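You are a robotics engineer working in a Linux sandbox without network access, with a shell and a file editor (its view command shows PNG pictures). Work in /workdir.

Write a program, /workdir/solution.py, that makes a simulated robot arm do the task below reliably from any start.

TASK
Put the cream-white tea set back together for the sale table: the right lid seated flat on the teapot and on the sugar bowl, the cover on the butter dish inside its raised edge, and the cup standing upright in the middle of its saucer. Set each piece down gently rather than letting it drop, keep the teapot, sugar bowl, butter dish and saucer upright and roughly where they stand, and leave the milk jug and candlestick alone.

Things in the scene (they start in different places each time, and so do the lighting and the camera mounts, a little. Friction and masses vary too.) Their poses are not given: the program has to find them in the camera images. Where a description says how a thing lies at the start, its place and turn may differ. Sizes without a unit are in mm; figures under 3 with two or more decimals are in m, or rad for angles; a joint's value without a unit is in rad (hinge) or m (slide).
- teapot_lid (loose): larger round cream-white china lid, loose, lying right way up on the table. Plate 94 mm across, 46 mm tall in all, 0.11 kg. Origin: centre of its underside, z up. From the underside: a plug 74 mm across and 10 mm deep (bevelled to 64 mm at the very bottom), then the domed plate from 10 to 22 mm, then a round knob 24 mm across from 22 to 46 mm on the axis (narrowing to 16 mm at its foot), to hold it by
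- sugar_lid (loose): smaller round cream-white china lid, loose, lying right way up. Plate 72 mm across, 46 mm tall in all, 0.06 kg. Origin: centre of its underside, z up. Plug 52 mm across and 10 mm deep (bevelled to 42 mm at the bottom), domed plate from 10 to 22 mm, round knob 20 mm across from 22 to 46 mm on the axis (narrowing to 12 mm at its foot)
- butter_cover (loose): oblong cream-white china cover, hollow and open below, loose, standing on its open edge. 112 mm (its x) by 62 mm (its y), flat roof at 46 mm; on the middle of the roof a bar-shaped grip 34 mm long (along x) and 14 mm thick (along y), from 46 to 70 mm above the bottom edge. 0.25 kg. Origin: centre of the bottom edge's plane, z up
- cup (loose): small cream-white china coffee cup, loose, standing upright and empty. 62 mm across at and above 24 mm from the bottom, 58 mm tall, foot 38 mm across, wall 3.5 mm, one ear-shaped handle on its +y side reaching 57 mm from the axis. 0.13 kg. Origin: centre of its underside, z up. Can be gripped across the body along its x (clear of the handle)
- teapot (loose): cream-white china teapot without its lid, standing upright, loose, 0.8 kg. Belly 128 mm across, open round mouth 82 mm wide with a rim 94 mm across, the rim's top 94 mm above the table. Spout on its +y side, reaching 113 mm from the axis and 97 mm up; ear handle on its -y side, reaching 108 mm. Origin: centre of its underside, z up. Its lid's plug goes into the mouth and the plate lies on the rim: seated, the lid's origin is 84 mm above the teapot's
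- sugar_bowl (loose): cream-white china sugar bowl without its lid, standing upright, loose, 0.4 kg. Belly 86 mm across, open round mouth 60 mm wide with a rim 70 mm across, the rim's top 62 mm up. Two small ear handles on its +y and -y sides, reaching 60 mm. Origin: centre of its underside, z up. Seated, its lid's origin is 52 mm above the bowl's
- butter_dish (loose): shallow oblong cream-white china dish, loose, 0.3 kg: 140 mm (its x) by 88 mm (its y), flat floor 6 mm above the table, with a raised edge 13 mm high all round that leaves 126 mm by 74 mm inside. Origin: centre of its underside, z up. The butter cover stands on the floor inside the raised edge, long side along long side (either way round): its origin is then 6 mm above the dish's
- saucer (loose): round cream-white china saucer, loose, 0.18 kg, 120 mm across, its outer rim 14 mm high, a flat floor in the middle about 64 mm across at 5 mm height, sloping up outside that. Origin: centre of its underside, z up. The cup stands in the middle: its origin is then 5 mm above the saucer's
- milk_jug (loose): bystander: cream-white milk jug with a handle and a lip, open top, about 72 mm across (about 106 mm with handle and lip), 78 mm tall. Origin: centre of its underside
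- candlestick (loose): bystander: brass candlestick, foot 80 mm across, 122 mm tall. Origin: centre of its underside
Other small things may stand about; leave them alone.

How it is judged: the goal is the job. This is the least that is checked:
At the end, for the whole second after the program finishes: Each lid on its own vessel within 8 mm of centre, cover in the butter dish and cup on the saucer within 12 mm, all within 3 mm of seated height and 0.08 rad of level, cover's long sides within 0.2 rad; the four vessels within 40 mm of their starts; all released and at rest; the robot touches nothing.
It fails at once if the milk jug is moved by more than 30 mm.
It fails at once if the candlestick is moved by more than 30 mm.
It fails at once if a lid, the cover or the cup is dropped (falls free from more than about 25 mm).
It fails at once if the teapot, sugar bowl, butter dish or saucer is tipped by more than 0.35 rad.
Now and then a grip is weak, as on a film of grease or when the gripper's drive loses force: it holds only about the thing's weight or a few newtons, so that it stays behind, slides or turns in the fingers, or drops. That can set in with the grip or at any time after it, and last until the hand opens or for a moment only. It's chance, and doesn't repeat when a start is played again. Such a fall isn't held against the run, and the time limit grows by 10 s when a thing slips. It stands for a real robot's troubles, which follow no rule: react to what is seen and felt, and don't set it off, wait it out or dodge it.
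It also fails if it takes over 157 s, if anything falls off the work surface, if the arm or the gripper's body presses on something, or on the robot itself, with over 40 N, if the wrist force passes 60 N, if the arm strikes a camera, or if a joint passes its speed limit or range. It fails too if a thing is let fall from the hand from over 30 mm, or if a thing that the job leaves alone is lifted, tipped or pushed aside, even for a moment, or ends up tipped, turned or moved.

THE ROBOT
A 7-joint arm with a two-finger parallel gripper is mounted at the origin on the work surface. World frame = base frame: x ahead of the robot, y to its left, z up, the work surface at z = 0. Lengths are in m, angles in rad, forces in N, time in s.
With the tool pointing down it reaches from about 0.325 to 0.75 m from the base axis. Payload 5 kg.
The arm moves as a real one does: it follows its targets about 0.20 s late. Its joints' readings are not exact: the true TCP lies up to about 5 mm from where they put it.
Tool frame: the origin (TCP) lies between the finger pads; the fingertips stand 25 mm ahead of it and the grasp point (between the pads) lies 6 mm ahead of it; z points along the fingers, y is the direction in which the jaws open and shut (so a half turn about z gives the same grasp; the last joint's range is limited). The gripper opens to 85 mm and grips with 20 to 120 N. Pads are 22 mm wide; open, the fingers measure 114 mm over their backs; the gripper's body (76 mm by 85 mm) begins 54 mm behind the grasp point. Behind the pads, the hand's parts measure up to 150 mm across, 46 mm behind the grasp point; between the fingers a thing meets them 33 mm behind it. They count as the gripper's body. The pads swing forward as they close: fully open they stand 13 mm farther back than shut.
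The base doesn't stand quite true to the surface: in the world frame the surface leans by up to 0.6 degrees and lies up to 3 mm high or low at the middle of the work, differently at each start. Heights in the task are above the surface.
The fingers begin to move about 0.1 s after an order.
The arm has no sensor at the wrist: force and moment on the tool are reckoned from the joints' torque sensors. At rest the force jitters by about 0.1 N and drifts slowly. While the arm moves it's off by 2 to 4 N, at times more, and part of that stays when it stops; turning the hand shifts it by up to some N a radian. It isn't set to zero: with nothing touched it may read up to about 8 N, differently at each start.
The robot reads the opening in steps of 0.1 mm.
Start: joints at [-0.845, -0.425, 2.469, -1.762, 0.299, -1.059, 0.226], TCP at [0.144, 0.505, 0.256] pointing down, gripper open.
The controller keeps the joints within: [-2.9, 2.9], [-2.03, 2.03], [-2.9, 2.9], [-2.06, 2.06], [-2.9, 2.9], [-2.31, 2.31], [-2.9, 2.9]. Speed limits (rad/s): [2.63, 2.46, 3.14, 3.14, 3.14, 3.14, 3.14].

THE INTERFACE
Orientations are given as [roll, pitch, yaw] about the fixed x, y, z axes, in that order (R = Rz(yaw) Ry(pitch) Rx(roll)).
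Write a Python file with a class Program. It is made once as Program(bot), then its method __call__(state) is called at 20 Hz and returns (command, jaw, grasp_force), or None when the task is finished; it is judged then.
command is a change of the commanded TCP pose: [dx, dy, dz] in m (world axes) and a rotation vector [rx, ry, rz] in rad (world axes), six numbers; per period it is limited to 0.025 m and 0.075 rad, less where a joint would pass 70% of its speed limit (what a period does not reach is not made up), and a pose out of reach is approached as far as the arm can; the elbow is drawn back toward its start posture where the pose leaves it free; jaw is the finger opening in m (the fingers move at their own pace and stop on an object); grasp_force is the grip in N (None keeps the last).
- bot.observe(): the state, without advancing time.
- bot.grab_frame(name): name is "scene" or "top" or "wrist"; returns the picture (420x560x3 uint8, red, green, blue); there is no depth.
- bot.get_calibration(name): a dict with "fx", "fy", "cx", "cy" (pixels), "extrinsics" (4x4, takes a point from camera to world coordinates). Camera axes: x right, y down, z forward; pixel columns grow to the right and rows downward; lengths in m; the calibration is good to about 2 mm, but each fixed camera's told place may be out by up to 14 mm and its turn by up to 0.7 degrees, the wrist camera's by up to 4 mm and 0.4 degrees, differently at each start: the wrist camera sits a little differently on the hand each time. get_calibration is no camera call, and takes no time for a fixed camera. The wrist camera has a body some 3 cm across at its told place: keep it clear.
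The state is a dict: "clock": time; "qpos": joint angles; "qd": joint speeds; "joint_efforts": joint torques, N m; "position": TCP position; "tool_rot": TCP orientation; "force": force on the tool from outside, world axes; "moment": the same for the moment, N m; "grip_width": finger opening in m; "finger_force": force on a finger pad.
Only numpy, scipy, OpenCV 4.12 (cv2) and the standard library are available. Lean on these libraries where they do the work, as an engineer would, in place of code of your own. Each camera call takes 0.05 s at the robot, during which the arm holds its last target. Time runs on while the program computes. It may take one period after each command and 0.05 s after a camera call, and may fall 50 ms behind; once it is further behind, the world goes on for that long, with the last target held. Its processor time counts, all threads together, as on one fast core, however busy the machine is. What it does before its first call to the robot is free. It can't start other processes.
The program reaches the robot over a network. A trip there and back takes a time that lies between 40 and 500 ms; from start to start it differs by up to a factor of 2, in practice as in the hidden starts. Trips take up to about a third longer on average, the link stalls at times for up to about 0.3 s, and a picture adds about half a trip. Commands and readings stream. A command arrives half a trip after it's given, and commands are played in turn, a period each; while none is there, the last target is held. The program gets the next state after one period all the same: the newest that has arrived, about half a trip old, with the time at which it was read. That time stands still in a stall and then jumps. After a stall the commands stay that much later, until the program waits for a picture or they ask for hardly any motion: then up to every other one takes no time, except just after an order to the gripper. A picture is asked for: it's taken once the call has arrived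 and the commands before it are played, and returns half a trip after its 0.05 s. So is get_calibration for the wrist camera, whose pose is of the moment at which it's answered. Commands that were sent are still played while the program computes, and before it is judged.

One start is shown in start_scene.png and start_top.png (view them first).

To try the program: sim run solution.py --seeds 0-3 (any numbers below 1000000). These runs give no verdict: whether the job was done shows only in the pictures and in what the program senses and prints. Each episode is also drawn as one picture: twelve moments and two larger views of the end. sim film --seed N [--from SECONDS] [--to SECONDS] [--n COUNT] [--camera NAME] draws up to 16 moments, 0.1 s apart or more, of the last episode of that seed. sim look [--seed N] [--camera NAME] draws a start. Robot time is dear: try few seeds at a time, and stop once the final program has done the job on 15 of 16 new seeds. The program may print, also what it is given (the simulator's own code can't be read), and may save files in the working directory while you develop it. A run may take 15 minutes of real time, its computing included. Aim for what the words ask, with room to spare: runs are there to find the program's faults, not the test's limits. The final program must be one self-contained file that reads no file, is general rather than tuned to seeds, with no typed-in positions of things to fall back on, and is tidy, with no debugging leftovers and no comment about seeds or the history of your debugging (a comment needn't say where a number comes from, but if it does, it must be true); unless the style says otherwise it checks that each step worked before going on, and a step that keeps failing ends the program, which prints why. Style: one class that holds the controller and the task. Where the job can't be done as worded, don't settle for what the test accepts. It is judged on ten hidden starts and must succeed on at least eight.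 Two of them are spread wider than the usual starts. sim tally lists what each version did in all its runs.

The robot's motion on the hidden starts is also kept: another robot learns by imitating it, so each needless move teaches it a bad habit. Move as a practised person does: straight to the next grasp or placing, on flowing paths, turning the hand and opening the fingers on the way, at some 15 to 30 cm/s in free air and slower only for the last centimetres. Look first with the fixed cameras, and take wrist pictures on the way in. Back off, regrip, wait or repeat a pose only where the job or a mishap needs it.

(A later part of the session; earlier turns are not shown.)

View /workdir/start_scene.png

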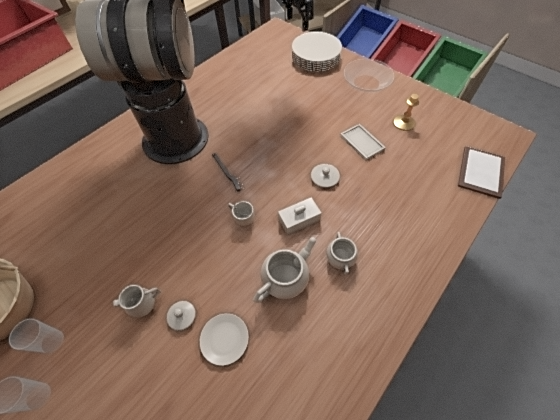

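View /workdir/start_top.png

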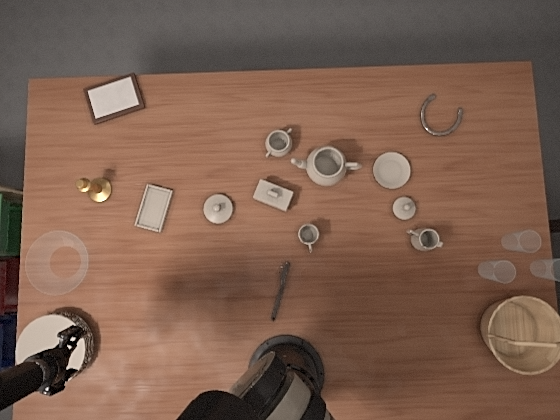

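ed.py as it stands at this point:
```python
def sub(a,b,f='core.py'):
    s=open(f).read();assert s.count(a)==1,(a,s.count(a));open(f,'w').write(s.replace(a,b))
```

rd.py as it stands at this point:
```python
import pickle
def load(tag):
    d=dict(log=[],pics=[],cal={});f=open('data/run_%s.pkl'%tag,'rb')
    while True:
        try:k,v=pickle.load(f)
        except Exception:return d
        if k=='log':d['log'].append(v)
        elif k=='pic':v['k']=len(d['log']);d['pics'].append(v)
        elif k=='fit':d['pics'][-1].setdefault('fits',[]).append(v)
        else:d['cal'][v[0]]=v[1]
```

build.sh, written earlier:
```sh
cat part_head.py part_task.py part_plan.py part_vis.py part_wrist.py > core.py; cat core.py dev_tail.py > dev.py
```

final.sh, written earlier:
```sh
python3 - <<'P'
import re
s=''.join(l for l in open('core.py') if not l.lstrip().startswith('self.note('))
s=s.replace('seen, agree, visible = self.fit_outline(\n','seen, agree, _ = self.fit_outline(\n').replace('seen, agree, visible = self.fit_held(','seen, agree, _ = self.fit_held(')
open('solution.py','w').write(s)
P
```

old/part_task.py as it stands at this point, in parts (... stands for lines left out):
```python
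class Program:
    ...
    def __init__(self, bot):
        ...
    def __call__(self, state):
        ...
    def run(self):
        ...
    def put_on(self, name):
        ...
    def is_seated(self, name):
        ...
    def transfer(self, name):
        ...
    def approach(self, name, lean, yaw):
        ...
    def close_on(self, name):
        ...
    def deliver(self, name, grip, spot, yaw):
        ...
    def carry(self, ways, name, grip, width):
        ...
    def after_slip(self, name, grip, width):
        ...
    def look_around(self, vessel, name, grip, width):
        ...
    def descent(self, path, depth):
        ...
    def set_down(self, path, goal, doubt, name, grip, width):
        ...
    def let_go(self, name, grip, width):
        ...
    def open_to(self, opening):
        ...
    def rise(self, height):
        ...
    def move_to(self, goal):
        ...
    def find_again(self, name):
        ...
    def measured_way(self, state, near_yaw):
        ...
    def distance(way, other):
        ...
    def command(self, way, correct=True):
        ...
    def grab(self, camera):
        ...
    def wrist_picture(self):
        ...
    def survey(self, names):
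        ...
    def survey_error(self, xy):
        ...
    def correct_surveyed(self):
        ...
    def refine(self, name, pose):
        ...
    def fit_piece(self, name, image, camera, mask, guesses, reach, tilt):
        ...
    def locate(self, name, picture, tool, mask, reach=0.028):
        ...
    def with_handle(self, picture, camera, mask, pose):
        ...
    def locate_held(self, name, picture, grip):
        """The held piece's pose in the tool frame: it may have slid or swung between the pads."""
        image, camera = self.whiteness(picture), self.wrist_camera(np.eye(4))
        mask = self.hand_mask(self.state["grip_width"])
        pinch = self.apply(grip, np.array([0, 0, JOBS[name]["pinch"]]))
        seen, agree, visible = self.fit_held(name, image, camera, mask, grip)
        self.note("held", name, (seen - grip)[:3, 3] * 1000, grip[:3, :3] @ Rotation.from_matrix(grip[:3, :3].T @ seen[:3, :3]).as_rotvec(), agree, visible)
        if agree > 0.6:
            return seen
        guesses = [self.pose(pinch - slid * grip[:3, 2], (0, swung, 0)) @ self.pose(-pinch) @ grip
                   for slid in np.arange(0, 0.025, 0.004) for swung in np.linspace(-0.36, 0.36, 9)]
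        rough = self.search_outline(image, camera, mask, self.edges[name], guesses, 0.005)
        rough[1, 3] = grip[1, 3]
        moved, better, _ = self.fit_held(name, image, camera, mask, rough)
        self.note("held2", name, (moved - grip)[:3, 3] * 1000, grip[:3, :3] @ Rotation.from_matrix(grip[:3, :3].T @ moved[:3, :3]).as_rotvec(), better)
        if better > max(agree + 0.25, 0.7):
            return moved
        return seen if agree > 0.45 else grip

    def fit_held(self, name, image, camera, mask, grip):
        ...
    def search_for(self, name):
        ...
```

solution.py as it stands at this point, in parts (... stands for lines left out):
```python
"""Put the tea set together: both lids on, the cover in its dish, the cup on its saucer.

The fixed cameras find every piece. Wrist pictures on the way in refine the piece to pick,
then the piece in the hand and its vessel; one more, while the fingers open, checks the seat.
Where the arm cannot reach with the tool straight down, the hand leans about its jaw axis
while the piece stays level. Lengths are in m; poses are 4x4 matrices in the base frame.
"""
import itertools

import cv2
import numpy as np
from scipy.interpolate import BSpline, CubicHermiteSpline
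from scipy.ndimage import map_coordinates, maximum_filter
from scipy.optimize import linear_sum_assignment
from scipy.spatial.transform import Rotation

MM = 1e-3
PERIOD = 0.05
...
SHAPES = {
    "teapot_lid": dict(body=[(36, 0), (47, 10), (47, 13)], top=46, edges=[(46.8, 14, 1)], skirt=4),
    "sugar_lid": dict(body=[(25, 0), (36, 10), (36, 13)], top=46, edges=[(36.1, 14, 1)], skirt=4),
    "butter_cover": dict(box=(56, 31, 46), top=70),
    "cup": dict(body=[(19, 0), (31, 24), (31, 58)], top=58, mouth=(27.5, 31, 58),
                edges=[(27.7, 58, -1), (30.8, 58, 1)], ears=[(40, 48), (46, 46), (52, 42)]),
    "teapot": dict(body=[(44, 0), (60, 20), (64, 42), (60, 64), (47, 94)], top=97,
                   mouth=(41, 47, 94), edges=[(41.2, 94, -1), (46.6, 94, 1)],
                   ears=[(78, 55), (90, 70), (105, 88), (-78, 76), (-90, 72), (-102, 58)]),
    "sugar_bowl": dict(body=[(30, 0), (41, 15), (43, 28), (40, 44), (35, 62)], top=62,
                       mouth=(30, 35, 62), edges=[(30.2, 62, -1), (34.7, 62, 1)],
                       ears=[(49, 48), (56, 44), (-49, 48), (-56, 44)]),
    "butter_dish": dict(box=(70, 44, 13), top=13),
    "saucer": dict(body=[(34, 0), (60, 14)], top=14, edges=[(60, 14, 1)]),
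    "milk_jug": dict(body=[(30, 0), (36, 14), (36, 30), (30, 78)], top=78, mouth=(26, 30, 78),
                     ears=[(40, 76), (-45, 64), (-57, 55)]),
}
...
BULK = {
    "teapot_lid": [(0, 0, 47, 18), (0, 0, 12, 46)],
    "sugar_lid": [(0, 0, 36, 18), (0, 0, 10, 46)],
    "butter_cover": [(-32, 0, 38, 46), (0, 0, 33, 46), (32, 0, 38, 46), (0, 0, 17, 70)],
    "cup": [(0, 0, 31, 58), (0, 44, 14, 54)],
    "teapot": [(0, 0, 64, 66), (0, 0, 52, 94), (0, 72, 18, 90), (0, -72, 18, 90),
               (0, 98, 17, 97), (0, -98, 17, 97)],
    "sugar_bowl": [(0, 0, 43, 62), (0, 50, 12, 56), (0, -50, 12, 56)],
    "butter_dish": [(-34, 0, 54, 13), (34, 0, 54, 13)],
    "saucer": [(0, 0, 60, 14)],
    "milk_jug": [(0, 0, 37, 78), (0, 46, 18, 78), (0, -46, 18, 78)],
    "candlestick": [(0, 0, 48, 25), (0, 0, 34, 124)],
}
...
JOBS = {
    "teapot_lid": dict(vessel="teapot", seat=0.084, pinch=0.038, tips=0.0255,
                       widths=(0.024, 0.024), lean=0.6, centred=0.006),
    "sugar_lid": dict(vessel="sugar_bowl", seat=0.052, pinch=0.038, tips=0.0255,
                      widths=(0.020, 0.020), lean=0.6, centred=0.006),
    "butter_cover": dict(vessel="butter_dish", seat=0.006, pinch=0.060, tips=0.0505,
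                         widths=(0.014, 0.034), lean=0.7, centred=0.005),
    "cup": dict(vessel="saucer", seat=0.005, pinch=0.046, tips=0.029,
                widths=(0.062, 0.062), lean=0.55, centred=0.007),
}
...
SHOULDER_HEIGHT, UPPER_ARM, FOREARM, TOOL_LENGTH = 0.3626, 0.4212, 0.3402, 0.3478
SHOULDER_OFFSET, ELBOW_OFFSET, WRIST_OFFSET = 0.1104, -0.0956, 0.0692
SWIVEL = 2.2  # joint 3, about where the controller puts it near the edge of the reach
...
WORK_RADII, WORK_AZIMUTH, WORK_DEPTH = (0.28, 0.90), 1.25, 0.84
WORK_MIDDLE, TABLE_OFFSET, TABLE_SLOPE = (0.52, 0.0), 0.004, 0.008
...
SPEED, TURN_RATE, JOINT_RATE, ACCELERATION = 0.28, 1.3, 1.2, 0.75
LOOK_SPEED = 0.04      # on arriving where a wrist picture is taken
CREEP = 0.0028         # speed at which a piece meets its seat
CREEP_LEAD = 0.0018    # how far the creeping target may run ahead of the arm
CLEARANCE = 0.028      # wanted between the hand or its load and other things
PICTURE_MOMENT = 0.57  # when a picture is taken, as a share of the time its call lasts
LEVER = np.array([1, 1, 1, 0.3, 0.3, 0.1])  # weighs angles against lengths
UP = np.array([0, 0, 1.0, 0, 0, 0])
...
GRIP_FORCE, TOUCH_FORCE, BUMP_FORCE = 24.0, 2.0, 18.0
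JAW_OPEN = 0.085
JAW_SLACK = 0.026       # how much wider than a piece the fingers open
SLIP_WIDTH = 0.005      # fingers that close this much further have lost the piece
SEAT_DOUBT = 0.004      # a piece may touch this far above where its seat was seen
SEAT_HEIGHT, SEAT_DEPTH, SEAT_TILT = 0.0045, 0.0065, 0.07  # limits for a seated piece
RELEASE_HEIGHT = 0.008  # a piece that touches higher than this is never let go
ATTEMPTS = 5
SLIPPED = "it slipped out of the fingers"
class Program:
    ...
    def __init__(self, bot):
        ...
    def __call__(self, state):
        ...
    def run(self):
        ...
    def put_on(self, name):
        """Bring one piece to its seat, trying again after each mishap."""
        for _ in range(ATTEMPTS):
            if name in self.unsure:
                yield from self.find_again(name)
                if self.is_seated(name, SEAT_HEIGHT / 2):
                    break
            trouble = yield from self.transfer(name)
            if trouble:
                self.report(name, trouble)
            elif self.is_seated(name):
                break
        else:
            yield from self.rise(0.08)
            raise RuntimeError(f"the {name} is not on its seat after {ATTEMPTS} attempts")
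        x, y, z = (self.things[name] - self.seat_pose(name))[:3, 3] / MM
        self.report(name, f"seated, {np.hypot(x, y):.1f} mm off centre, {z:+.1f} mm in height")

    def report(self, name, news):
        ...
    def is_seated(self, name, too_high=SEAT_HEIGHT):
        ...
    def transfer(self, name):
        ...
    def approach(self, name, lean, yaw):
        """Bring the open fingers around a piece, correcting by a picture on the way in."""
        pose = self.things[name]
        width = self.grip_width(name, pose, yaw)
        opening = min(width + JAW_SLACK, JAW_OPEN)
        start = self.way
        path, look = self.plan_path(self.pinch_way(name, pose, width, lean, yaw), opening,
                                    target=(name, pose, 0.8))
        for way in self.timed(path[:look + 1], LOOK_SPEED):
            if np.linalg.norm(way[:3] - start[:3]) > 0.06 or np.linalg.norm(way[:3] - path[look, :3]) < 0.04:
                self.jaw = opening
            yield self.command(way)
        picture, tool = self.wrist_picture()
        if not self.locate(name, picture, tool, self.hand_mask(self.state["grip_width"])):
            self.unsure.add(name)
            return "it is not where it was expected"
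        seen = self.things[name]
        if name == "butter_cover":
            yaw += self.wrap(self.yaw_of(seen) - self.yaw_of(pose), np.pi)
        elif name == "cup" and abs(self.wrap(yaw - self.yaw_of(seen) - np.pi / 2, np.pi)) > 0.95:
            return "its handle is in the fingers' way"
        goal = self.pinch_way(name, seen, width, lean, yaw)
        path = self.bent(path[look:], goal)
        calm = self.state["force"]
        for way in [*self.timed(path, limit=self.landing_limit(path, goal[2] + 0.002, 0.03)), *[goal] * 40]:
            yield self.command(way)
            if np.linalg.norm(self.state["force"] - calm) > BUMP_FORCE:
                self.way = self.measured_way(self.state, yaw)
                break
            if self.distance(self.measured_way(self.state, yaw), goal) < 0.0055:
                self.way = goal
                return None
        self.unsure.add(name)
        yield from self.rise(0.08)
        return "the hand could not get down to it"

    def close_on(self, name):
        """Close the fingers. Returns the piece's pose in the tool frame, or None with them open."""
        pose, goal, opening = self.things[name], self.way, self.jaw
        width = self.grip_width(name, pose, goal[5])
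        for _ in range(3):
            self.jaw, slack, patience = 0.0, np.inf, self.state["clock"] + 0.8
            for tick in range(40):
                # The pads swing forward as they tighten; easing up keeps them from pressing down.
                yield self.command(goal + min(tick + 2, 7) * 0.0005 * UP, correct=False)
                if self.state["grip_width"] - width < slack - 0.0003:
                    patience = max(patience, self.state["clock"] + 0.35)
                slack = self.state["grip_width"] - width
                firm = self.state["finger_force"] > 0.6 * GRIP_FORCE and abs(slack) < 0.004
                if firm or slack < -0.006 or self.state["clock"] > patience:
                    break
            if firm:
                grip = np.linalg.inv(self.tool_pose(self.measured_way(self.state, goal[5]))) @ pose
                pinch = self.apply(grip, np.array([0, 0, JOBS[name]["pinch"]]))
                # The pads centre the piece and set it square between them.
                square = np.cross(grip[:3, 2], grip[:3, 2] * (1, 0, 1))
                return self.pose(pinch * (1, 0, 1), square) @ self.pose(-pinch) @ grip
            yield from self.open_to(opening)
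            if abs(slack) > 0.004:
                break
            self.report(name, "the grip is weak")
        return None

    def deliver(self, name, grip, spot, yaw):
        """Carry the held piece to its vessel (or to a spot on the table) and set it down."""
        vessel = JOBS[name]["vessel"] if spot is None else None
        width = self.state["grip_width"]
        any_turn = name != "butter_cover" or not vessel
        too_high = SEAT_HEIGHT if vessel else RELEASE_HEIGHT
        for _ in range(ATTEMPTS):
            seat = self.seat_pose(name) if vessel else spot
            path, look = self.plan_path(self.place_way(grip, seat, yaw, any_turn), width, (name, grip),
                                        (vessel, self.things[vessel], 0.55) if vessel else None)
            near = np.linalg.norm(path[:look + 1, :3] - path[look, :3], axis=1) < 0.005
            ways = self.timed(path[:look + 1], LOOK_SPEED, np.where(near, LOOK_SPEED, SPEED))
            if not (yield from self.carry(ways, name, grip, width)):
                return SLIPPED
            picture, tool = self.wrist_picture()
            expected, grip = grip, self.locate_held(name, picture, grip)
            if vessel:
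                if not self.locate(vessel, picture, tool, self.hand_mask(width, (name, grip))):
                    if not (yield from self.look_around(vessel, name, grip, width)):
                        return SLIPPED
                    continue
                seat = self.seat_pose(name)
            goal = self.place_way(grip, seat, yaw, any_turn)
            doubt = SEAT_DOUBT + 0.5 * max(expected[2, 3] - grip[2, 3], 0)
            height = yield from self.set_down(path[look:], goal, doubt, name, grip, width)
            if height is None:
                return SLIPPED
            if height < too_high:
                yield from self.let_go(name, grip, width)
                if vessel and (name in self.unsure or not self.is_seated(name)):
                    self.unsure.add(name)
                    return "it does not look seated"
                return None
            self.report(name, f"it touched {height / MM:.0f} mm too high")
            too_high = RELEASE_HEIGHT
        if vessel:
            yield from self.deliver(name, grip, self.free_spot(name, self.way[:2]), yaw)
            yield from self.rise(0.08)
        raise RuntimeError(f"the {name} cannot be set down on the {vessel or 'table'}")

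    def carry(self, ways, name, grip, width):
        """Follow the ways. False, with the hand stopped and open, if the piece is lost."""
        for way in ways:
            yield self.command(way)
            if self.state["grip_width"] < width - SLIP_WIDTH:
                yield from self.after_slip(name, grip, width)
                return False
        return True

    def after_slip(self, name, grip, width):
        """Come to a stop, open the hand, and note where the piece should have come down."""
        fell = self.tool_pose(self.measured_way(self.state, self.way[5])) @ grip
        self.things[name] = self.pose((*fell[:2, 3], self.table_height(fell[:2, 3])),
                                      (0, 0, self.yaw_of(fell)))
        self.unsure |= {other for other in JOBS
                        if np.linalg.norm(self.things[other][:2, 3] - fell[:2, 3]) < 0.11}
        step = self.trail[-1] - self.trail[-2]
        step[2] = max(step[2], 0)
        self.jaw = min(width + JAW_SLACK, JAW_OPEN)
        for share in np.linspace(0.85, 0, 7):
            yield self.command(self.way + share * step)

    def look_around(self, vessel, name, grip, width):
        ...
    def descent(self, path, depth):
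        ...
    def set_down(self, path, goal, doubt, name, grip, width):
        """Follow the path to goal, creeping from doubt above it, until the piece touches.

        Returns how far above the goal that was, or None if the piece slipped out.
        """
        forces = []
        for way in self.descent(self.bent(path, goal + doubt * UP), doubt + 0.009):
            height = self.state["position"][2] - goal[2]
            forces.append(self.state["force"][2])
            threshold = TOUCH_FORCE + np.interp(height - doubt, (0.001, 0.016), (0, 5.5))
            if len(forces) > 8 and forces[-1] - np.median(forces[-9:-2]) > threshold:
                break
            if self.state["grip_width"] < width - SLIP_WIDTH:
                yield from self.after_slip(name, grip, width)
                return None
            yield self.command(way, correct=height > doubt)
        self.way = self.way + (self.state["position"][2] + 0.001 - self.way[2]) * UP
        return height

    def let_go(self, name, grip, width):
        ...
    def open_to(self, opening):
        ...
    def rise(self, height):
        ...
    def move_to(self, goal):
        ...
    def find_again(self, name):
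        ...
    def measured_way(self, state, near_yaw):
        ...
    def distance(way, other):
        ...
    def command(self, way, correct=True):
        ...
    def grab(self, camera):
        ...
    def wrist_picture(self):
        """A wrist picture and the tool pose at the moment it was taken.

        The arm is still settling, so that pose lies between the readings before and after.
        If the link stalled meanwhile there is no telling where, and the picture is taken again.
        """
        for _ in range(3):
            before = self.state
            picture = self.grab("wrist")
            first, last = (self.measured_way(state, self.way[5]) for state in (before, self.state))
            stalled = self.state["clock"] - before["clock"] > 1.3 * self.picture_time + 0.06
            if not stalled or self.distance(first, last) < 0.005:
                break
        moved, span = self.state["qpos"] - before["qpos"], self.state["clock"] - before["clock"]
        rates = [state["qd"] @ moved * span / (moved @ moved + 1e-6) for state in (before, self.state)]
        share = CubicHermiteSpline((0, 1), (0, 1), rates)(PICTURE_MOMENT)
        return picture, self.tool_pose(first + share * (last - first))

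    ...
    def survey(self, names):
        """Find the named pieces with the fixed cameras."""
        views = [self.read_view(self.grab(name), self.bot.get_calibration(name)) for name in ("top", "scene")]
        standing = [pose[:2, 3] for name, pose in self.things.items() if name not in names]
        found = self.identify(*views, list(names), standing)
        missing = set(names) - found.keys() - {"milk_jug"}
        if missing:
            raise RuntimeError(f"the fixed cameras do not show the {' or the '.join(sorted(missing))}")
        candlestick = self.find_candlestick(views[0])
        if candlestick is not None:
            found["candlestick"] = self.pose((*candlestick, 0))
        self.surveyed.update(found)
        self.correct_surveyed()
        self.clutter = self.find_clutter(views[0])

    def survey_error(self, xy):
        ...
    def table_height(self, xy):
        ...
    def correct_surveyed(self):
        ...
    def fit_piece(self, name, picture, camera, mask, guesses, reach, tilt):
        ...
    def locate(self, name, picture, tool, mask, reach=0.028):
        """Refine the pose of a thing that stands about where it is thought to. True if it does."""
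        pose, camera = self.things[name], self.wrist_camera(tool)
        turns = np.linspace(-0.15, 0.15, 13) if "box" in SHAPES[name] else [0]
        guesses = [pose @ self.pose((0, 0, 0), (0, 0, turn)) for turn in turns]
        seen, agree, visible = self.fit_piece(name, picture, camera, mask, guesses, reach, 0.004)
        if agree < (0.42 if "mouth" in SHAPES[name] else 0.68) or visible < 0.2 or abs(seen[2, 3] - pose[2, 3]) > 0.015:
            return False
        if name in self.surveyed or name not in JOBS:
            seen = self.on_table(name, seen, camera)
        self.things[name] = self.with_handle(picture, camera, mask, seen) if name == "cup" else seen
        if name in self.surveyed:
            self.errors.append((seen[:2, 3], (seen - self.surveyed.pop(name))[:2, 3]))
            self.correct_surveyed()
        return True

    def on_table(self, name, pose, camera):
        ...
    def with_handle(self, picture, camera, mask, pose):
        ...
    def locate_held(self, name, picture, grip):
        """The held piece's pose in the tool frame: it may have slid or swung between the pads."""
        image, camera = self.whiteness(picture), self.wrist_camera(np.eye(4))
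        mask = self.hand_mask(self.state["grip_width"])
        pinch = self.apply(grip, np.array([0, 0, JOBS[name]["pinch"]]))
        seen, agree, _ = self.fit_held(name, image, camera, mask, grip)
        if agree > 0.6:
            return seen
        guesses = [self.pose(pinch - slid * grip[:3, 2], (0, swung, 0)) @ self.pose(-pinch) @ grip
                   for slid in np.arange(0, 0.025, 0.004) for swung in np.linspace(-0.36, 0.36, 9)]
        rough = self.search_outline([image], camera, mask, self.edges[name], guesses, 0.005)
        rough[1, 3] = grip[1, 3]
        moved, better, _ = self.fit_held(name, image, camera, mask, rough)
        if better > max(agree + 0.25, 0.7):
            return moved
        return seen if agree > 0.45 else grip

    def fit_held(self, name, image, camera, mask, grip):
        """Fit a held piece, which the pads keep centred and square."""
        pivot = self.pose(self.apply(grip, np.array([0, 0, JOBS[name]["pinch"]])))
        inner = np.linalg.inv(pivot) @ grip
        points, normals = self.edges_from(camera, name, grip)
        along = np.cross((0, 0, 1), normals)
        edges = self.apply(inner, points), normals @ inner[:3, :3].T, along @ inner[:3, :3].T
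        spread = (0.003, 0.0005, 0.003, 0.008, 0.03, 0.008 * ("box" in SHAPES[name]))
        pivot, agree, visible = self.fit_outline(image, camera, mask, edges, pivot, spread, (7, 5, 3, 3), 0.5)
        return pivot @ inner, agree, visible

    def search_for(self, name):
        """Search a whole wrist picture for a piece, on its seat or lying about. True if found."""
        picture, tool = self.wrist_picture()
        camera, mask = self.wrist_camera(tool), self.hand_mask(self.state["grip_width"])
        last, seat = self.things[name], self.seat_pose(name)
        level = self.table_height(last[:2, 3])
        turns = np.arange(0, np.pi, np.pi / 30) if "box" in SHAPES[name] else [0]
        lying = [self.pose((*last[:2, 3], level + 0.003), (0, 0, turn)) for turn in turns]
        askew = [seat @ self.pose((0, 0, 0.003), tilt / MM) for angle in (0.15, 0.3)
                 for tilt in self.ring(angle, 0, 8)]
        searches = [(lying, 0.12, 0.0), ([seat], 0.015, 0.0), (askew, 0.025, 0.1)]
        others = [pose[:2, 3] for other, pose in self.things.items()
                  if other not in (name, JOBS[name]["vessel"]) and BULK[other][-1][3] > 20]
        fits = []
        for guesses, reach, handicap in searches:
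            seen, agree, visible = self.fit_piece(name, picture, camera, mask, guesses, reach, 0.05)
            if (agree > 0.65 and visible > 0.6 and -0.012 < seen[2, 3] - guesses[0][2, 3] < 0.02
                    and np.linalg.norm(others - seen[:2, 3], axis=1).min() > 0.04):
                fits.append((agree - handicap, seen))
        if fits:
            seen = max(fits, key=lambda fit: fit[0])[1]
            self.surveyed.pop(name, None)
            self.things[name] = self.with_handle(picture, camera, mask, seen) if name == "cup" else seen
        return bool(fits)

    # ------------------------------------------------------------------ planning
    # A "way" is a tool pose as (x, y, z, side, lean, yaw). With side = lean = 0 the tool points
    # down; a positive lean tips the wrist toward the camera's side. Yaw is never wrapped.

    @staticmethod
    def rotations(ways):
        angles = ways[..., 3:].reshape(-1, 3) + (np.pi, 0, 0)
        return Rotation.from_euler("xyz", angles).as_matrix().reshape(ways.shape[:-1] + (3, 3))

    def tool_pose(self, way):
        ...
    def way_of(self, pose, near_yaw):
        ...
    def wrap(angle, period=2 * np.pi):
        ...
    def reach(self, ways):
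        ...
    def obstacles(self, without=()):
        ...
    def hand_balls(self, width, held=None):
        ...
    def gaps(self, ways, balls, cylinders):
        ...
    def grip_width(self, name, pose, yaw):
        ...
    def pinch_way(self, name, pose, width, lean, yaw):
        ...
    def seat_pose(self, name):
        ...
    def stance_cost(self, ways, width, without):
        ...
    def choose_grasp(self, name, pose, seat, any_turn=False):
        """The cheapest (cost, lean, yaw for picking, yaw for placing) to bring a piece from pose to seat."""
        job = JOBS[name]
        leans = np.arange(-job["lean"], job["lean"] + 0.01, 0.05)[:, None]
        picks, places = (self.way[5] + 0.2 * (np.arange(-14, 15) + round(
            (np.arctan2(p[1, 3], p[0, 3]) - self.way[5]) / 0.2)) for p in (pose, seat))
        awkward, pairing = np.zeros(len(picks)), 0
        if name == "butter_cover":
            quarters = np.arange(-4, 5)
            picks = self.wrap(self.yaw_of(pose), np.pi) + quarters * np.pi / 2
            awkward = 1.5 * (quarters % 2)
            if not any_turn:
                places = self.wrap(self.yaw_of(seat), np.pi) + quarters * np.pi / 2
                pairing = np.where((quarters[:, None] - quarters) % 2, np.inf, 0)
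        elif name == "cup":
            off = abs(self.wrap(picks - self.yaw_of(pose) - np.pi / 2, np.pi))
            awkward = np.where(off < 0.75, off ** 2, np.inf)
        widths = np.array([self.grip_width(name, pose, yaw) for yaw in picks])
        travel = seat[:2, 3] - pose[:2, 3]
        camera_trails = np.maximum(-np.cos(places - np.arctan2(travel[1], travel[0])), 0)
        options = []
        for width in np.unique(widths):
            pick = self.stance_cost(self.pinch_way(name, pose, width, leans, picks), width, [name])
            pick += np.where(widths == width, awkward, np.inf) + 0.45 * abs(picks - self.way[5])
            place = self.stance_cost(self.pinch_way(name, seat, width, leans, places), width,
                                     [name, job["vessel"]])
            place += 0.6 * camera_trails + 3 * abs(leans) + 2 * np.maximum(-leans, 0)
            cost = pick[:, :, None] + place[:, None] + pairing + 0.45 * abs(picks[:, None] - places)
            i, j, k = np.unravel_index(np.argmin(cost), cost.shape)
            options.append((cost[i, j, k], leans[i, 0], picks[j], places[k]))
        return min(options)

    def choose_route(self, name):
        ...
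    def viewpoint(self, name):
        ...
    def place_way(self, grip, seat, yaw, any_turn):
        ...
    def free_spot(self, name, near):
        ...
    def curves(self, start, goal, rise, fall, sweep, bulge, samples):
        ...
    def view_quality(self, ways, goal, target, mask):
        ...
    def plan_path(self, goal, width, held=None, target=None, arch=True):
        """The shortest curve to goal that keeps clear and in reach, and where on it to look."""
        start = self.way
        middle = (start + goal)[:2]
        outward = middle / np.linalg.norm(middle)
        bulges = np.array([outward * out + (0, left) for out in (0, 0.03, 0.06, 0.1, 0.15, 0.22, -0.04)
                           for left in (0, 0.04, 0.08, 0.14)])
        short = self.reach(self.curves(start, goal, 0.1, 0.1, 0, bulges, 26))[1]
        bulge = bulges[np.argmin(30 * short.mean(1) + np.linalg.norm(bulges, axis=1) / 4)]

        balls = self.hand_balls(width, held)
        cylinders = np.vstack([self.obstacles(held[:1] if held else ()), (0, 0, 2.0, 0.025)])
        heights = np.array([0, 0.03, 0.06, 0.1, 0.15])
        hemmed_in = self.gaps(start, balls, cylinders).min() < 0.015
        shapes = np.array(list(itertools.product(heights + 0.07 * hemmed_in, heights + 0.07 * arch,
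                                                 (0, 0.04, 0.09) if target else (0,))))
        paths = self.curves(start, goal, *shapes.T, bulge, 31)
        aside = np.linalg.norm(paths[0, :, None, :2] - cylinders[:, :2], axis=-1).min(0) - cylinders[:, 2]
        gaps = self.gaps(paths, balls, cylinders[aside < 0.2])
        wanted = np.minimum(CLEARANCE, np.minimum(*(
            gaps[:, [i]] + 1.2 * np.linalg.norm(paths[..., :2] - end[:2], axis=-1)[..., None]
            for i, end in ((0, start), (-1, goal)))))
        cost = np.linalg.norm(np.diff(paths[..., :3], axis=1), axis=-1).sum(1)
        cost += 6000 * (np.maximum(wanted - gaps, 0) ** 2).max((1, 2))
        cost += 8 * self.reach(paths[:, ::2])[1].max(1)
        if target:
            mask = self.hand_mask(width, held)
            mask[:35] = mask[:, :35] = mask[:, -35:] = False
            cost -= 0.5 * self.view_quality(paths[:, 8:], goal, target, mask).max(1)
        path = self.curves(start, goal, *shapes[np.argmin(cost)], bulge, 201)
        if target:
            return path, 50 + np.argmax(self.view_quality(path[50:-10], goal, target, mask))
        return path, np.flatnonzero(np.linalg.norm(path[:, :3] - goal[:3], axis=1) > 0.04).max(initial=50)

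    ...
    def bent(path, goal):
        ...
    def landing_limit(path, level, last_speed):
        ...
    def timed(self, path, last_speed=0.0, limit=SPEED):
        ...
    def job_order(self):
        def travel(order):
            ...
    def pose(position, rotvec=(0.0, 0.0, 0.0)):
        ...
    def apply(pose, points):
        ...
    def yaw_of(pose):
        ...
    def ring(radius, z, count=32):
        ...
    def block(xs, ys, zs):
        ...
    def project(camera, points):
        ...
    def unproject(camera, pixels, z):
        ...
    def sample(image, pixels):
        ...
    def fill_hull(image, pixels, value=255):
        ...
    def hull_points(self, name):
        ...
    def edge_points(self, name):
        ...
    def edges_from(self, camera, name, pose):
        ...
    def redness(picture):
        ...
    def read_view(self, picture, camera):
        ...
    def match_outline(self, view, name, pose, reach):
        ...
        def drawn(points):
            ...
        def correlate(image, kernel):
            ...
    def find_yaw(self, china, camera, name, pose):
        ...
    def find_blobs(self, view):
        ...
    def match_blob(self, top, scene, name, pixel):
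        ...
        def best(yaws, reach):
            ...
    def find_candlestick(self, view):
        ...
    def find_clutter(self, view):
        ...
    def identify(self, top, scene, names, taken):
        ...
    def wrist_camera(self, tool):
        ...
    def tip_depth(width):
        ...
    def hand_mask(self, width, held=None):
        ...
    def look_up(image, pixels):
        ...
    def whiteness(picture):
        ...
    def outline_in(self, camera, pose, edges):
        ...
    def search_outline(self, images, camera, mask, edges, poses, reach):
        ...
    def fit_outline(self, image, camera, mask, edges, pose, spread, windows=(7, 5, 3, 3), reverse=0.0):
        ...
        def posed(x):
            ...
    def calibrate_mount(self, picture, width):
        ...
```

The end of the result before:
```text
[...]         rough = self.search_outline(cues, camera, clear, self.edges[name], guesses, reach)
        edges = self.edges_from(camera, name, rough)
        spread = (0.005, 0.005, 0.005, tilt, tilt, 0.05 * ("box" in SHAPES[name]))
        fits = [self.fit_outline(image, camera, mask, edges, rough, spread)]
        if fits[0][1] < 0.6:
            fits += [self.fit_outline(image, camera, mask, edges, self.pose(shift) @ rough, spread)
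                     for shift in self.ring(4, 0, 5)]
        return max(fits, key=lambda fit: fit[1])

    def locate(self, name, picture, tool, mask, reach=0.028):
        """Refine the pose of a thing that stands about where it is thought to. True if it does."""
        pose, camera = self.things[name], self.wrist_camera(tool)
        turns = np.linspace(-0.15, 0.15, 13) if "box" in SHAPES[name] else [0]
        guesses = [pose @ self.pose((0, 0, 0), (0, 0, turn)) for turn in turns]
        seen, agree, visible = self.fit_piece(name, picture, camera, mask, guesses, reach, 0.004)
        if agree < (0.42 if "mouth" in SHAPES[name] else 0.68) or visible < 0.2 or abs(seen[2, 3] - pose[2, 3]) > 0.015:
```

```bash
cd /workdir && python3 - <<'E'
from ed import sub
sub('''while the piece stays level. Lengths are in m; poses are 4x4 matrices in the base frame.
''','''while the piece stays level.

Lengths are in m; poses are 4x4 matrices in the base frame. A "way" is a tool pose written as
(x, y, z, side, lean, yaw). With side = lean = 0 the tool points down; a positive lean tips the
wrist toward the camera's side. Its yaw is never wrapped.
''')
sub('''    # A "way" is a tool pose as (x, y, z, side, lean, yaw). With side = lean = 0 the tool points
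    # down; a positive lean tips the wrist toward the camera's side. Yaw is never wrapped.
''','')
s=open('core.py').read();assert s.count('if self.state["grip_width"] < width - SLIP_WIDTH:')==2
open('core.py','w').write(s.replace('if self.state["grip_width"] < width - SLIP_WIDTH:','if self.has_lost(width):'))
sub('''    def after_slip(''','''    def has_lost(self, width):
        """Whether the fingers, which held a piece this wide, are closing on nothing."""
        now = self.state["grip_width"]
        return now < width - SLIP_WIDTH and (self.state["finger_force"] < 3 or now < SLIP_WIDTH)

    def after_slip(''')
sub('''            if np.linalg.norm(way[:3] - start[:3]) > 0.06 or np.linalg.norm(way[:3] - path[look, :3]) < 0.04:
''','''            gone, left = np.linalg.norm(way[:3] - path[[0, look], :3], axis=1)
            if gone > 0.06 or left < 0.04:
''')
sub('''        start = self.way
        path, look = self.plan_path(self.pinch_way''','''        path, look = self.plan_path(self.pinch_way''')
sub('''        calm = self.state["force"]
        for way in [*self.timed(path, limit=self.landing_limit(path, goal[2] + 0.002, 0.03)), *[goal] * 40]:
''','''        calm = self.state["force"]
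        ways = self.timed(path, limit=self.landing_limit(path, goal[2] + 0.002, 0.03))
        for way in [*ways, *[goal] * 40]:
''')
sub('''        views = [self.read_view(self.grab(name), self.bot.get_calibration(name)) for name in ("top", "scene")]
''','''        top, scene = (self.read_view(self.grab(camera), self.bot.get_calibration(camera))
                      for camera in ("top", "scene"))
''')
sub("self.identify(*views,","self.identify(top, scene,");sub("self.find_candlestick(views[0])","self.find_candlestick(top)");sub("self.find_clutter(views[0])","self.find_clutter(top)")
sub('''        if agree < (0.42 if "mouth" in SHAPES[name] else 0.68) or visible < 0.2 or abs(seen[2, 3] - pose[2, 3]) > 0.015:
''','''        enough = 0.42 if "mouth" in SHAPES[name] else 0.68
        if agree < enough or visible < 0.2 or abs(seen[2, 3] - pose[2, 3]) > 0.015:
''')
sub('''        pivot, agree, visible = self.fit_outline(image, camera, mask, edges, pivot, spread, (7, 5, 3, 3), 0.5)
        return pivot @ inner, agree, visible
''','''        pivot, agree, _ = self.fit_outline(image, camera, mask, edges, pivot, spread, reverse=0.5)
        return pivot @ inner, agree
''')
sub("seen, agree, visible = self.fit_held(","seen, agree = self.fit_held(")
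sub("moved, better, _ = self.fit_held(","moved, better = self.fit_held(")
sub(".as_rotvec(), agree, visible)",".as_rotvec(), agree)")
sub('"""Fit a held piece, which the pads keep centred and square."""','"""Pose and agreement of a held piece, which the pads keep centred and square."""')
sub('"""The cheapest (cost, lean, yaw for picking, yaw for placing) to bring a piece from pose to seat."""','"""The cheapest (cost, lean, yaw for picking, yaw for placing) from pose to seat."""')
sub('''        """Search a whole wrist picture for a piece, on its seat or lying about. True if found."""''','''        """Search a wrist picture for a piece: lying about, seated or askew. True if found."""''')
sub('''        for _ in range(3):
            self.jaw, slack''','''        for _ in range(ATTEMPTS):
            self.jaw, slack''')
E
sh build.sh; sh final.sh; awk 'length>106{print FILENAME":"FNR": "length}' solution.py; grep -n "note\|seed" solution.py; sed -n '525,625p' solution.py; python3 - <<'E'
import re,ast
s=open('/workdir/solution.py').read();t=ast.parse(s)
for f in ast.walk(t):
    if isinstance(f,ast.FunctionDef):
        if len(re.findall(r'\b'+f.name+r'\b',s))<2:print('unused fn',f.name)
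        st={n.id for n in ast.walk(f) if isinstance(n,ast.Name) and isinstance(n.ctx,ast.Store)}|{a.arg for a in f.args.args};ld={n.id for n in ast.walk(f) if isinstance(n,ast.Name) and isinstance(n.ctx,ast.Load)}
        if st-ld-{'_','self'}:print(f.name,st-ld-{'_'})
for c in set(re.findall(r'\b[A-Z_]{3,}\b',s)):
    if s.count(c)<2:print(c)
E
```

```text
solution.py:694: 108
solution.py:876: 107
314:        """Come to a stop, open the hand, and note where the piece should have come down."""
    def locate(self, name, picture, tool, mask, reach=0.028):
        """Refine the pose of a thing that stands about where it is thought to. True if it does."""
        pose, camera = self.things[name], self.wrist_camera(tool)
        turns = np.linspace(-0.15, 0.15, 13) if "box" in SHAPES[name] else [0]
        guesses = [pose @ self.pose((0, 0, 0), (0, 0, turn)) for turn in turns]
        seen, agree, visible = self.fit_piece(name, picture, camera, mask, guesses, reach, 0.004)
        enough = 0.42 if "mouth" in SHAPES[name] else 0.68
        if agree < enough or visible < 0.2 or abs(seen[2, 3] - pose[2, 3]) > 0.015:
            return False
        if name in self.surveyed or name not in JOBS:
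            seen = self.on_table(name, seen, camera)
        self.things[name] = self.with_handle(picture, camera, mask, seen) if name == "cup" else seen
        if name in self.surveyed:
            self.errors.append((seen[:2, 3], (seen - self.surveyed.pop(name))[:2, 3]))
            self.correct_surveyed()
        return True

    def on_table(self, name, pose, camera):
        """A seen pose, slid along the line of sight onto the table; one picture tells depth poorly."""
        self.heights.append((*pose[:3, 3], 0.001 if name in JOBS else 0.002))
        sight = self.apply(pose, self.edges[name][0].mean(0)) - camera["extrinsics"][:3, 3]
        return self.pose(sight * (self.table_height(pose[:2, 3]) - pose[2, 3]) / sight[2]) @ pose

    def with_handle(self, picture, camera, mask, pose):
        """The cup's pose, turned to where a wrist picture clearly shows its handle."""
        red = self.redness(picture)
        china = np.clip((0.7 * np.percentile(red[mask], 70) - red) / 0.02, -1, 1) * mask
        yaws, scores = self.find_yaw(china, camera, "cup", pose)
        if scores.max() < 1.0:
            return pose
        return pose @ self.pose((0, 0, 0), (0, 0, yaws[np.argmax(scores)] - self.yaw_of(pose)))

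    def locate_held(self, name, picture, grip):
        """The held piece's pose in the tool frame: it may have slid or swung between the pads."""
        image, camera = self.whiteness(picture), self.wrist_camera(np.eye(4))
        mask = self.hand_mask(self.state["grip_width"])
        pinch = self.apply(grip, np.array([0, 0, JOBS[name]["pinch"]]))
        seen, agree = self.fit_held(name, image, camera, mask, grip)
        if agree > 0.6:
            return seen
        guesses = [self.pose(pinch - slid * grip[:3, 2], (0, swung, 0)) @ self.pose(-pinch) @ grip
                   for slid in np.arange(0, 0.025, 0.004) for swung in np.linspace(-0.36, 0.36, 9)]
        rough = self.search_outline([image], camera, mask, self.edges[name], guesses, 0.005)
        rough[1, 3] = grip[1, 3]
        moved, better = self.fit_held(name, image, camera, mask, rough)
        if better > max(agree + 0.25, 0.7):
            return moved
        return seen if agree > 0.45 else grip

    def fit_held(self, name, image, camera, mask, grip):
        """Pose and agreement of a held piece, which the pads keep centred and square."""
        pivot = self.pose(self.apply(grip, np.array([0, 0, JOBS[name]["pinch"]])))
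        inner = np.linalg.inv(pivot) @ grip
        points, normals = self.edges_from(camera, name, grip)
        along = np.cross((0, 0, 1), normals)
        edges = self.apply(inner, points), normals @ inner[:3, :3].T, along @ inner[:3, :3].T
        spread = (0.003, 0.0005, 0.003, 0.008, 0.03, 0.008 * ("box" in SHAPES[name]))
        pivot, agree, _ = self.fit_outline(image, camera, mask, edges, pivot, spread, reverse=0.5)
        return pivot @ inner, agree

    def search_for(self, name):
        """Search a wrist picture for a piece: lying about, seated or askew. True if found."""
        picture, tool = self.wrist_picture()
        camera, mask = self.wrist_camera(tool), self.hand_mask(self.state["grip_width"])
        last, seat = self.things[name], self.seat_pose(name)
        level = self.table_height(last[:2, 3])
        turns = np.arange(0, np.pi, np.pi / 30) if "box" in SHAPES[name] else [0]
        lying = [self.pose((*last[:2, 3], level + 0.003), (0, 0, turn)) for turn in turns]
        askew = [seat @ self.pose((0, 0, 0.003), tilt / MM) for angle in (0.15, 0.3)
                 for tilt in self.ring(angle, 0, 8)]
        searches = [(lying, 0.12, 0.0), ([seat], 0.015, 0.0), (askew, 0.025, 0.1)]
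        others = [pose[:2, 3] for other, pose in self.things.items()
                  if other not in (name, JOBS[name]["vessel"]) and BULK[other][-1][3] > 20]
        fits = []
        for guesses, reach, handicap in searches:
            seen, agree, visible = self.fit_piece(name, picture, camera, mask, guesses, reach, 0.05)
            if (agree > 0.65 and visible > 0.6 and -0.012 < seen[2, 3] - guesses[0][2, 3] < 0.02
                    and np.linalg.norm(others - seen[:2, 3], axis=1).min() > 0.04):
                fits.append((agree - handicap, seen))
        if fits:
            seen = max(fits, key=lambda fit: fit[0])[1]
            self.surveyed.pop(name, None)
            self.things[name] = self.with_handle(picture, camera, mask, seen) if name == "cup" else seen
        return bool(fits)

    # ------------------------------------------------------------------ planning

    @staticmethod
    def rotations(ways):
        angles = ways[..., 3:].reshape(-1, 3) + (np.pi, 0, 0)
        return Rotation.from_euler("xyz", angles).as_matrix().reshape(ways.shape[:-1] + (3, 3))

    def tool_pose(self, way):
        pose = self.pose(way[:3])
        pose[:3, :3] = self.rotations(way)
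        return pose

    def way_of(self, pose, near_yaw):
        side, lean, yaw = Rotation.from_matrix(pose[:3, :3] * (1, -1, -1)).as_euler("xyz")
        return np.r_[pose[:3, 3], side, lean, near_yaw + self.wrap(yaw - near_yaw)]

unused fn __init__
unused fn __call__
MORPH_CLOSE
MORPH_ELLIPSE
TM_CCORR
```

```bash
cd /workdir && cat > t8.py <<'E'
import rd,sys,pickle,os,glob
exec(open('core.py').read())
p=Program(None)
def knob(im,cam,name,pose):
    g=cv2.GaussianBlur(p.whiteness(im),(0,0),1);m=np.hypot(cv2.Sobel(g,-1,1,0),cv2.Sobel(g,-1,0,1))/8
    pts=p.apply(pose,np.vstack([p.ring(14,z) for z in (SHAPES[name]['top']-22,SHAPES[name]['top']-2)]))
    k=p.fill_hull(np.zeros(g.shape,np.uint8),p.project(cam,pts))>0
    return np.percentile(m[k],85) if k.any() else -1
for f in sorted(glob.glob('data/p1*')):
    d=pickle.load(open(f,'rb'));p.lens=d['wrist_cal'];tl=lambda s:p.tool_pose(p.measured_way(s,0))
    p.mount=np.linalg.inv(tl(d['st']))@p.lens['extrinsics'];p.calibrate_mount(d['wrist'],d['st']['grip_width'])
    top,sc=(p.read_view(d[n],d[n+'_cal']) for n in ('top','scene'));F=p.identify(top,sc,list(SHAPES),[])
    for b in d['pics'][1::2]:
        n=min(p.edges,key=lambda n:np.linalg.norm(F[n][:2,3]-b['st']['position'][:2]));m=p.hand_mask(b['st']['grip_width']);cam=p.wrist_camera(tl(b['st']))
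        T,ag,_=p.fit_piece(n,b['im'],cam,m,[F[n]],.028,.004)
        j=[k for k in JOBS if JOBS[k]['vessel']==n]
        if j:
            S=T@p.pose((0,0,JOBS[j[0]]['seat']));s,a,v=p.fit_piece(j[0],b['im'],cam,m,[S],.015,.05)
            print('empty',n,'%.2f %.2f knob %.3f'%(a,v,knob(b['im'],cam,j[0],s)),((s-S)[:3,3]*1e3).round(1))
        else:print('piece',n,'knob %.3f'%knob(b['im'],cam,n,T))
for tag,t,n in (('78154',11.5,'sugar_lid'),('55761',25.1,'teapot_lid'),('53668',44.7,'butter_cover'),('53668',54.1,'teapot_lid'),('99843',54.8,'teapot_lid'),('99843',11.7,'butter_cover')):
    x=[x for x in rd.load(tag)['pics'] if 'fits' in x and abs(x['st']['clock']-t)<.08][0];f=x['fits'][1];print('on',n,'%.3f'%knob(x['im'],f[3],n,f[2][0]))
import collections;R=collections.defaultdict(list)
for c in pickle.load(open('ves.pkl','rb')):
    j=[k for k in JOBS if JOBS[k]['vessel']==c['n']][0];S=c['pose']@p.pose((0,0,JOBS[j]['seat']))
    if p.look_up(c['mask'],p.project(c['cam'],p.apply(S,np.array([[0,0,.03],[0,0,.06]])))).all():R[j].append(round(knob(c['im'],c['cam'],j,S),3))
print(R)
E
python3 t8.py
```

```text
piece butter_cover knob 0.056
empty saucer 0.08 0.93 knob 0.004 [-0.2 -3.8  1.5]
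piece cup knob 0.020
empty sugar_bowl 0.89 1.00 knob 0.018 [ -2.5   1.7 -12.2]
piece sugar_lid knob 0.048
empty teapot 0.79 0.70 knob 0.080 [-0.9 -0.7 -5.4]
empty butter_dish 0.72 1.00 knob 0.005 [-2.2 -2.3 -5.4]
piece teapot_lid knob 0.041
piece teapot_lid knob 0.072
empty sugar_bowl 0.97 1.00 knob 0.016 [ -2.   -2.4 -12.4]
piece teapot_lid knob 0.038
empty teapot 0.96 0.78 knob 0.015 [-0.9 -0.4 -6. ]
piece cup knob 0.016
empty butter_dish 0.75 1.00 knob 0.003 [15.5  1.7  2.8]
piece sugar_lid knob 0.049
piece butter_cover knob 0.041
empty saucer 0.07 1.00 knob 0.005 [ -9.8 -15.    0.4]
empty saucer 0.06 0.50 knob 0.004 [-10.6   6.    0.1]
on sugar_lid 0.058
on teapot_lid 0.038
on butter_cover 0.045
on teapot_lid 0.034
on teapot_lid 0.048
on butter_cover 0.041
defaultdict(<class 'list'>, {'cup': [np.float32(0.021), np.float32(0.044)], 'sugar_lid': [np.float32(0.024), np.float32(0.026)]})
```

```bash
cd /workdir && python3 - <<'E'
from ed import sub
sub('''        searches = [(lying, 0.12, 0.0), ([seat], 0.015, 0.0), (askew, 0.025, 0.1)]
''','''        searches = [(lying, 0.12, 0.0)]
        if np.linalg.norm((last - seat)[:2, 3]) < 0.09:
            searches += [([seat], 0.015, 0.1), (askew, 0.025, 0.2)]
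''')
sub('''                    and np.linalg.norm(others - seen[:2, 3], axis=1).min() > 0.04):
''','''                    and np.linalg.norm(others - seen[:2, 3], axis=1).min() > 0.04
                    and (name == "cup" or self.shows_knob(name, picture, camera, mask, seen))):
''')
sub('''    def search_for(''','''    def shows_knob(self, name, picture, camera, mask, pose):
        """Whether there is a knob's shading where it belongs; an empty vessel has a lid's outline too."""
        smooth = cv2.GaussianBlur(self.whiteness(picture), (0, 0), 1)
        slope = np.hypot(*np.gradient(smooth)) * mask
        knob = np.vstack([self.ring(14, SHAPES[name]["top"] - below) for below in (2, 22)])
        pixels = self.project(camera, self.apply(pose, knob))
        inside = self.fill_hull(np.zeros(mask.shape, np.uint8), pixels) > 0
        return inside.any() and np.percentile(slope[inside], 85) > 0.023

    def search_for(''')
sub("an empty vessel has a lid's outline too.","an empty vessel has a like outline.")
sub('''        askew = [seat @ self.pose((0, 0, 0.003), tilt / MM) for angle in (0.15, 0.3)
                 for tilt in self.ring(angle, 0, 8)]
''','''        askew = [seat @ self.pose((0, 0, 0.003), (tilt * np.cos(toward), tilt * np.sin(toward), 0))
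                 for tilt in (0.15, 0.3) for toward in np.arange(8) * np.pi / 4]
''')
E
sh build.sh; sh final.sh; awk 'length>106{print FNR": "$0}' solution.py; cat > t9.py <<'E'
import rd
exec(open('solution.py').read())
np.set_printoptions(precision=1,suppress=True)
for tag,t,n in (('78154',11.5,'sugar_lid'),('55761',25.1,'teapot_lid'),('53668',44.7,'butter_cover'),('53668',54.1,'teapot_lid'),('53668',14.3,'cup'),('99843',54.8,'teapot_lid'),('99843',11.7,'butter_cover'),('27737',6.3,'teapot_lid'),('27737',21.4,'butter_cover'),('27737',63.8,'sugar_lid'),('51424',30.9,'butter_cover')):
    p=Program(None);d=rd.load(tag);x=[x for x in d['pics'] if 'fits' in x and abs(x['st']['clock']-t)<.08][0];f=x['fits'][0]
    top,sc=(p.read_view(d['pics'][i]['im'],d['cal'][k]) for i,k in ((1,'top'),(2,'scene')));p.things=p.identify(top,sc,list(SHAPES),[])
    v=JOBS[n]['vessel'];V=[y['fits'][-1][2][0] for y in d['pics'] if 'fits' in y and y['k']<x['k'] and y['st']['finger_force']>10 and np.linalg.norm(y['fits'][-1][2][0][:2,3]-p.things[v][:2,3])<.03]
    if V:p.things[v]=V[-1];p.things[n]=p.seat_pose(n)
    p.lens=d['cal']['wrist'];p.mount=x['mount'];p.state=x['st'];p.wrist_picture=lambda:(x['im'],f[3]['extrinsics']@np.linalg.inv(p.mount))
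    print(tag,n,p.search_for(n),(p.things[n]-p.seat_pose(n))[:3,3]*1e3,'%.2f'%np.arccos(p.things[n][2,2]),p.is_seated(n,SEAT_HEIGHT/2))
E
python3 t9.py
```

```text
706:         gap = np.sqrt(np.maximum(out, 0) ** 2 + np.maximum(up, 0) ** 2) + np.minimum(np.maximum(out, up), 0)
888:         ds = np.hypot(np.linalg.norm(steps, axis=2).max(0), np.diff(path[:, 5]) * SPEED / TURN_RATE) + 1e-7
78154 sugar_lid True [-3.9 -4.7 -3.1] 0.01 False
55761 teapot_lid True [-2.2 -0.1 -3.6] 0.01 True
53668 butter_cover True [-1.1  9.2  4.6] 0.00 False
53668 teapot_lid True [-2.3 11.3  0.5] 0.19 False
53668 cup True [-22.2   2.9   0.4] 0.01 False
99843 teapot_lid True [-2.3 11.7  3.9] 0.18 False
99843 butter_cover True [12.7 -1.6  3.5] 0.03 False
27737 teapot_lid True [-245.6  -73.9  -84. ] 0.03 False
27737 butter_cover True [-38.5 488.   -7.8] 0.01 False
27737 sugar_lid True [-343.4 -364.7  -52.4] 0.03 False
51424 butter_cover True [-188.   -15.2   -5.7] 0.01 False
```

```bash
cd /workdir && python3 - <<'E'
from ed import sub
sub('''        gap = np.sqrt(np.maximum(out, 0) ** 2 + np.maximum(up, 0) ** 2) + np.minimum(np.maximum(out, up), 0)
''','''        gap = np.sqrt(np.maximum(out, 0) ** 2 + np.maximum(up, 0) ** 2)
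        gap += np.minimum(np.maximum(out, up), 0)
''')
sub('''        ds = np.hypot(np.linalg.norm(steps, axis=2).max(0), np.diff(path[:, 5]) * SPEED / TURN_RATE) + 1e-7
''','''        turning = np.diff(path[:, 5]) * SPEED / TURN_RATE
        ds = np.hypot(np.linalg.norm(steps, axis=2).max(0), turning) + 1e-7
''')
E
sh build.sh; sh final.sh; sim run solution.py --seeds 200-203
```

```text
seed 200: ran (46.83 s, 0.23 s of it while the program computed)
  peaks (forces smoothed over 0.04 s; joint_speed as a share of its limit): {'wrist_N': 18.77, 'joint_speed': 0.47}
  printed:
    11.6 s, teapot_lid: seated, 1.1 mm off centre, +0.7 mm in height.
    21.6 s, sugar_lid: seated, 0.4 mm off centre, -0.7 mm in height.
    32.7 s, butter_cover: seated, 0.9 mm off centre, +0.8 mm in height.
    44.5 s, cup: seated, 1.0 mm off centre, +0.8 mm in height.
    The tea set is together.
seed 201: ran (44.68 s, 0.26 s of it while the program computed)
  peaks (forces smoothed over 0.04 s; joint_speed as a share of its limit): {'wrist_N': 18.35, 'joint_speed': 0.35}
  printed:
    13.6 s, butter_cover: seated, 0.5 mm off centre, -3.1 mm in height.
    24.0 s, cup: seated, 0.4 mm off centre, +0.7 mm in height.
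    33.0 s, teapot_lid: seated, 0.2 mm off centre, +0.3 mm in height.
    42.3 s, sugar_lid: seated, 0.1 mm off centre, -0.0 mm in height.
    The tea set is together.
seed 202: ran (46.75 s, 0.33 s of it while the program computed)
  peaks (forces smoothed over 0.04 s; joint_speed as a share of its limit): {'wrist_N': 24.83, 'joint_speed': 0.37}
  printed:
    10.4 s, cup: seated, 0.3 mm off centre, +1.1 mm in height.
    20.5 s, teapot_lid: seated, 0.6 mm off centre, -0.7 mm in height.
    33.6 s, butter_cover: seated, 0.4 mm off centre, -0.3 mm in height.
    44.4 s, sugar_lid: seated, 0.2 mm off centre, -1.5 mm in height.
    The tea set is together.
seed 203: ran (46.94 s, 0.25 s of it while the program computed)
  peaks (forces smoothed over 0.04 s; joint_speed as a share of its limit): {'wrist_N': 23.1, 'joint_speed': 0.35}
  printed:
    11.9 s, butter_cover: seated, 0.6 mm off centre, +1.1 mm in height.
    22.5 s, sugar_lid: seated, 0.0 mm off centre, +0.7 mm in height.
    32.1 s, cup: seated, 0.3 mm off centre, +0.8 mm in height.
    44.4 s, teapot_lid: seated, 0.2 mm off centre, -1.3 mm in height.
    The tea set is together.
seed 200 drawn, picture: /workdir/pics/film_44_200.png
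seed 201 drawn, picture: /workdir/pics/film_44_201.png
seed 202 drawn, picture: /workdir/pics/film_44_202.png
seed 203 drawn, picture: /workdir/pics/film_44_203.png
4 run
```

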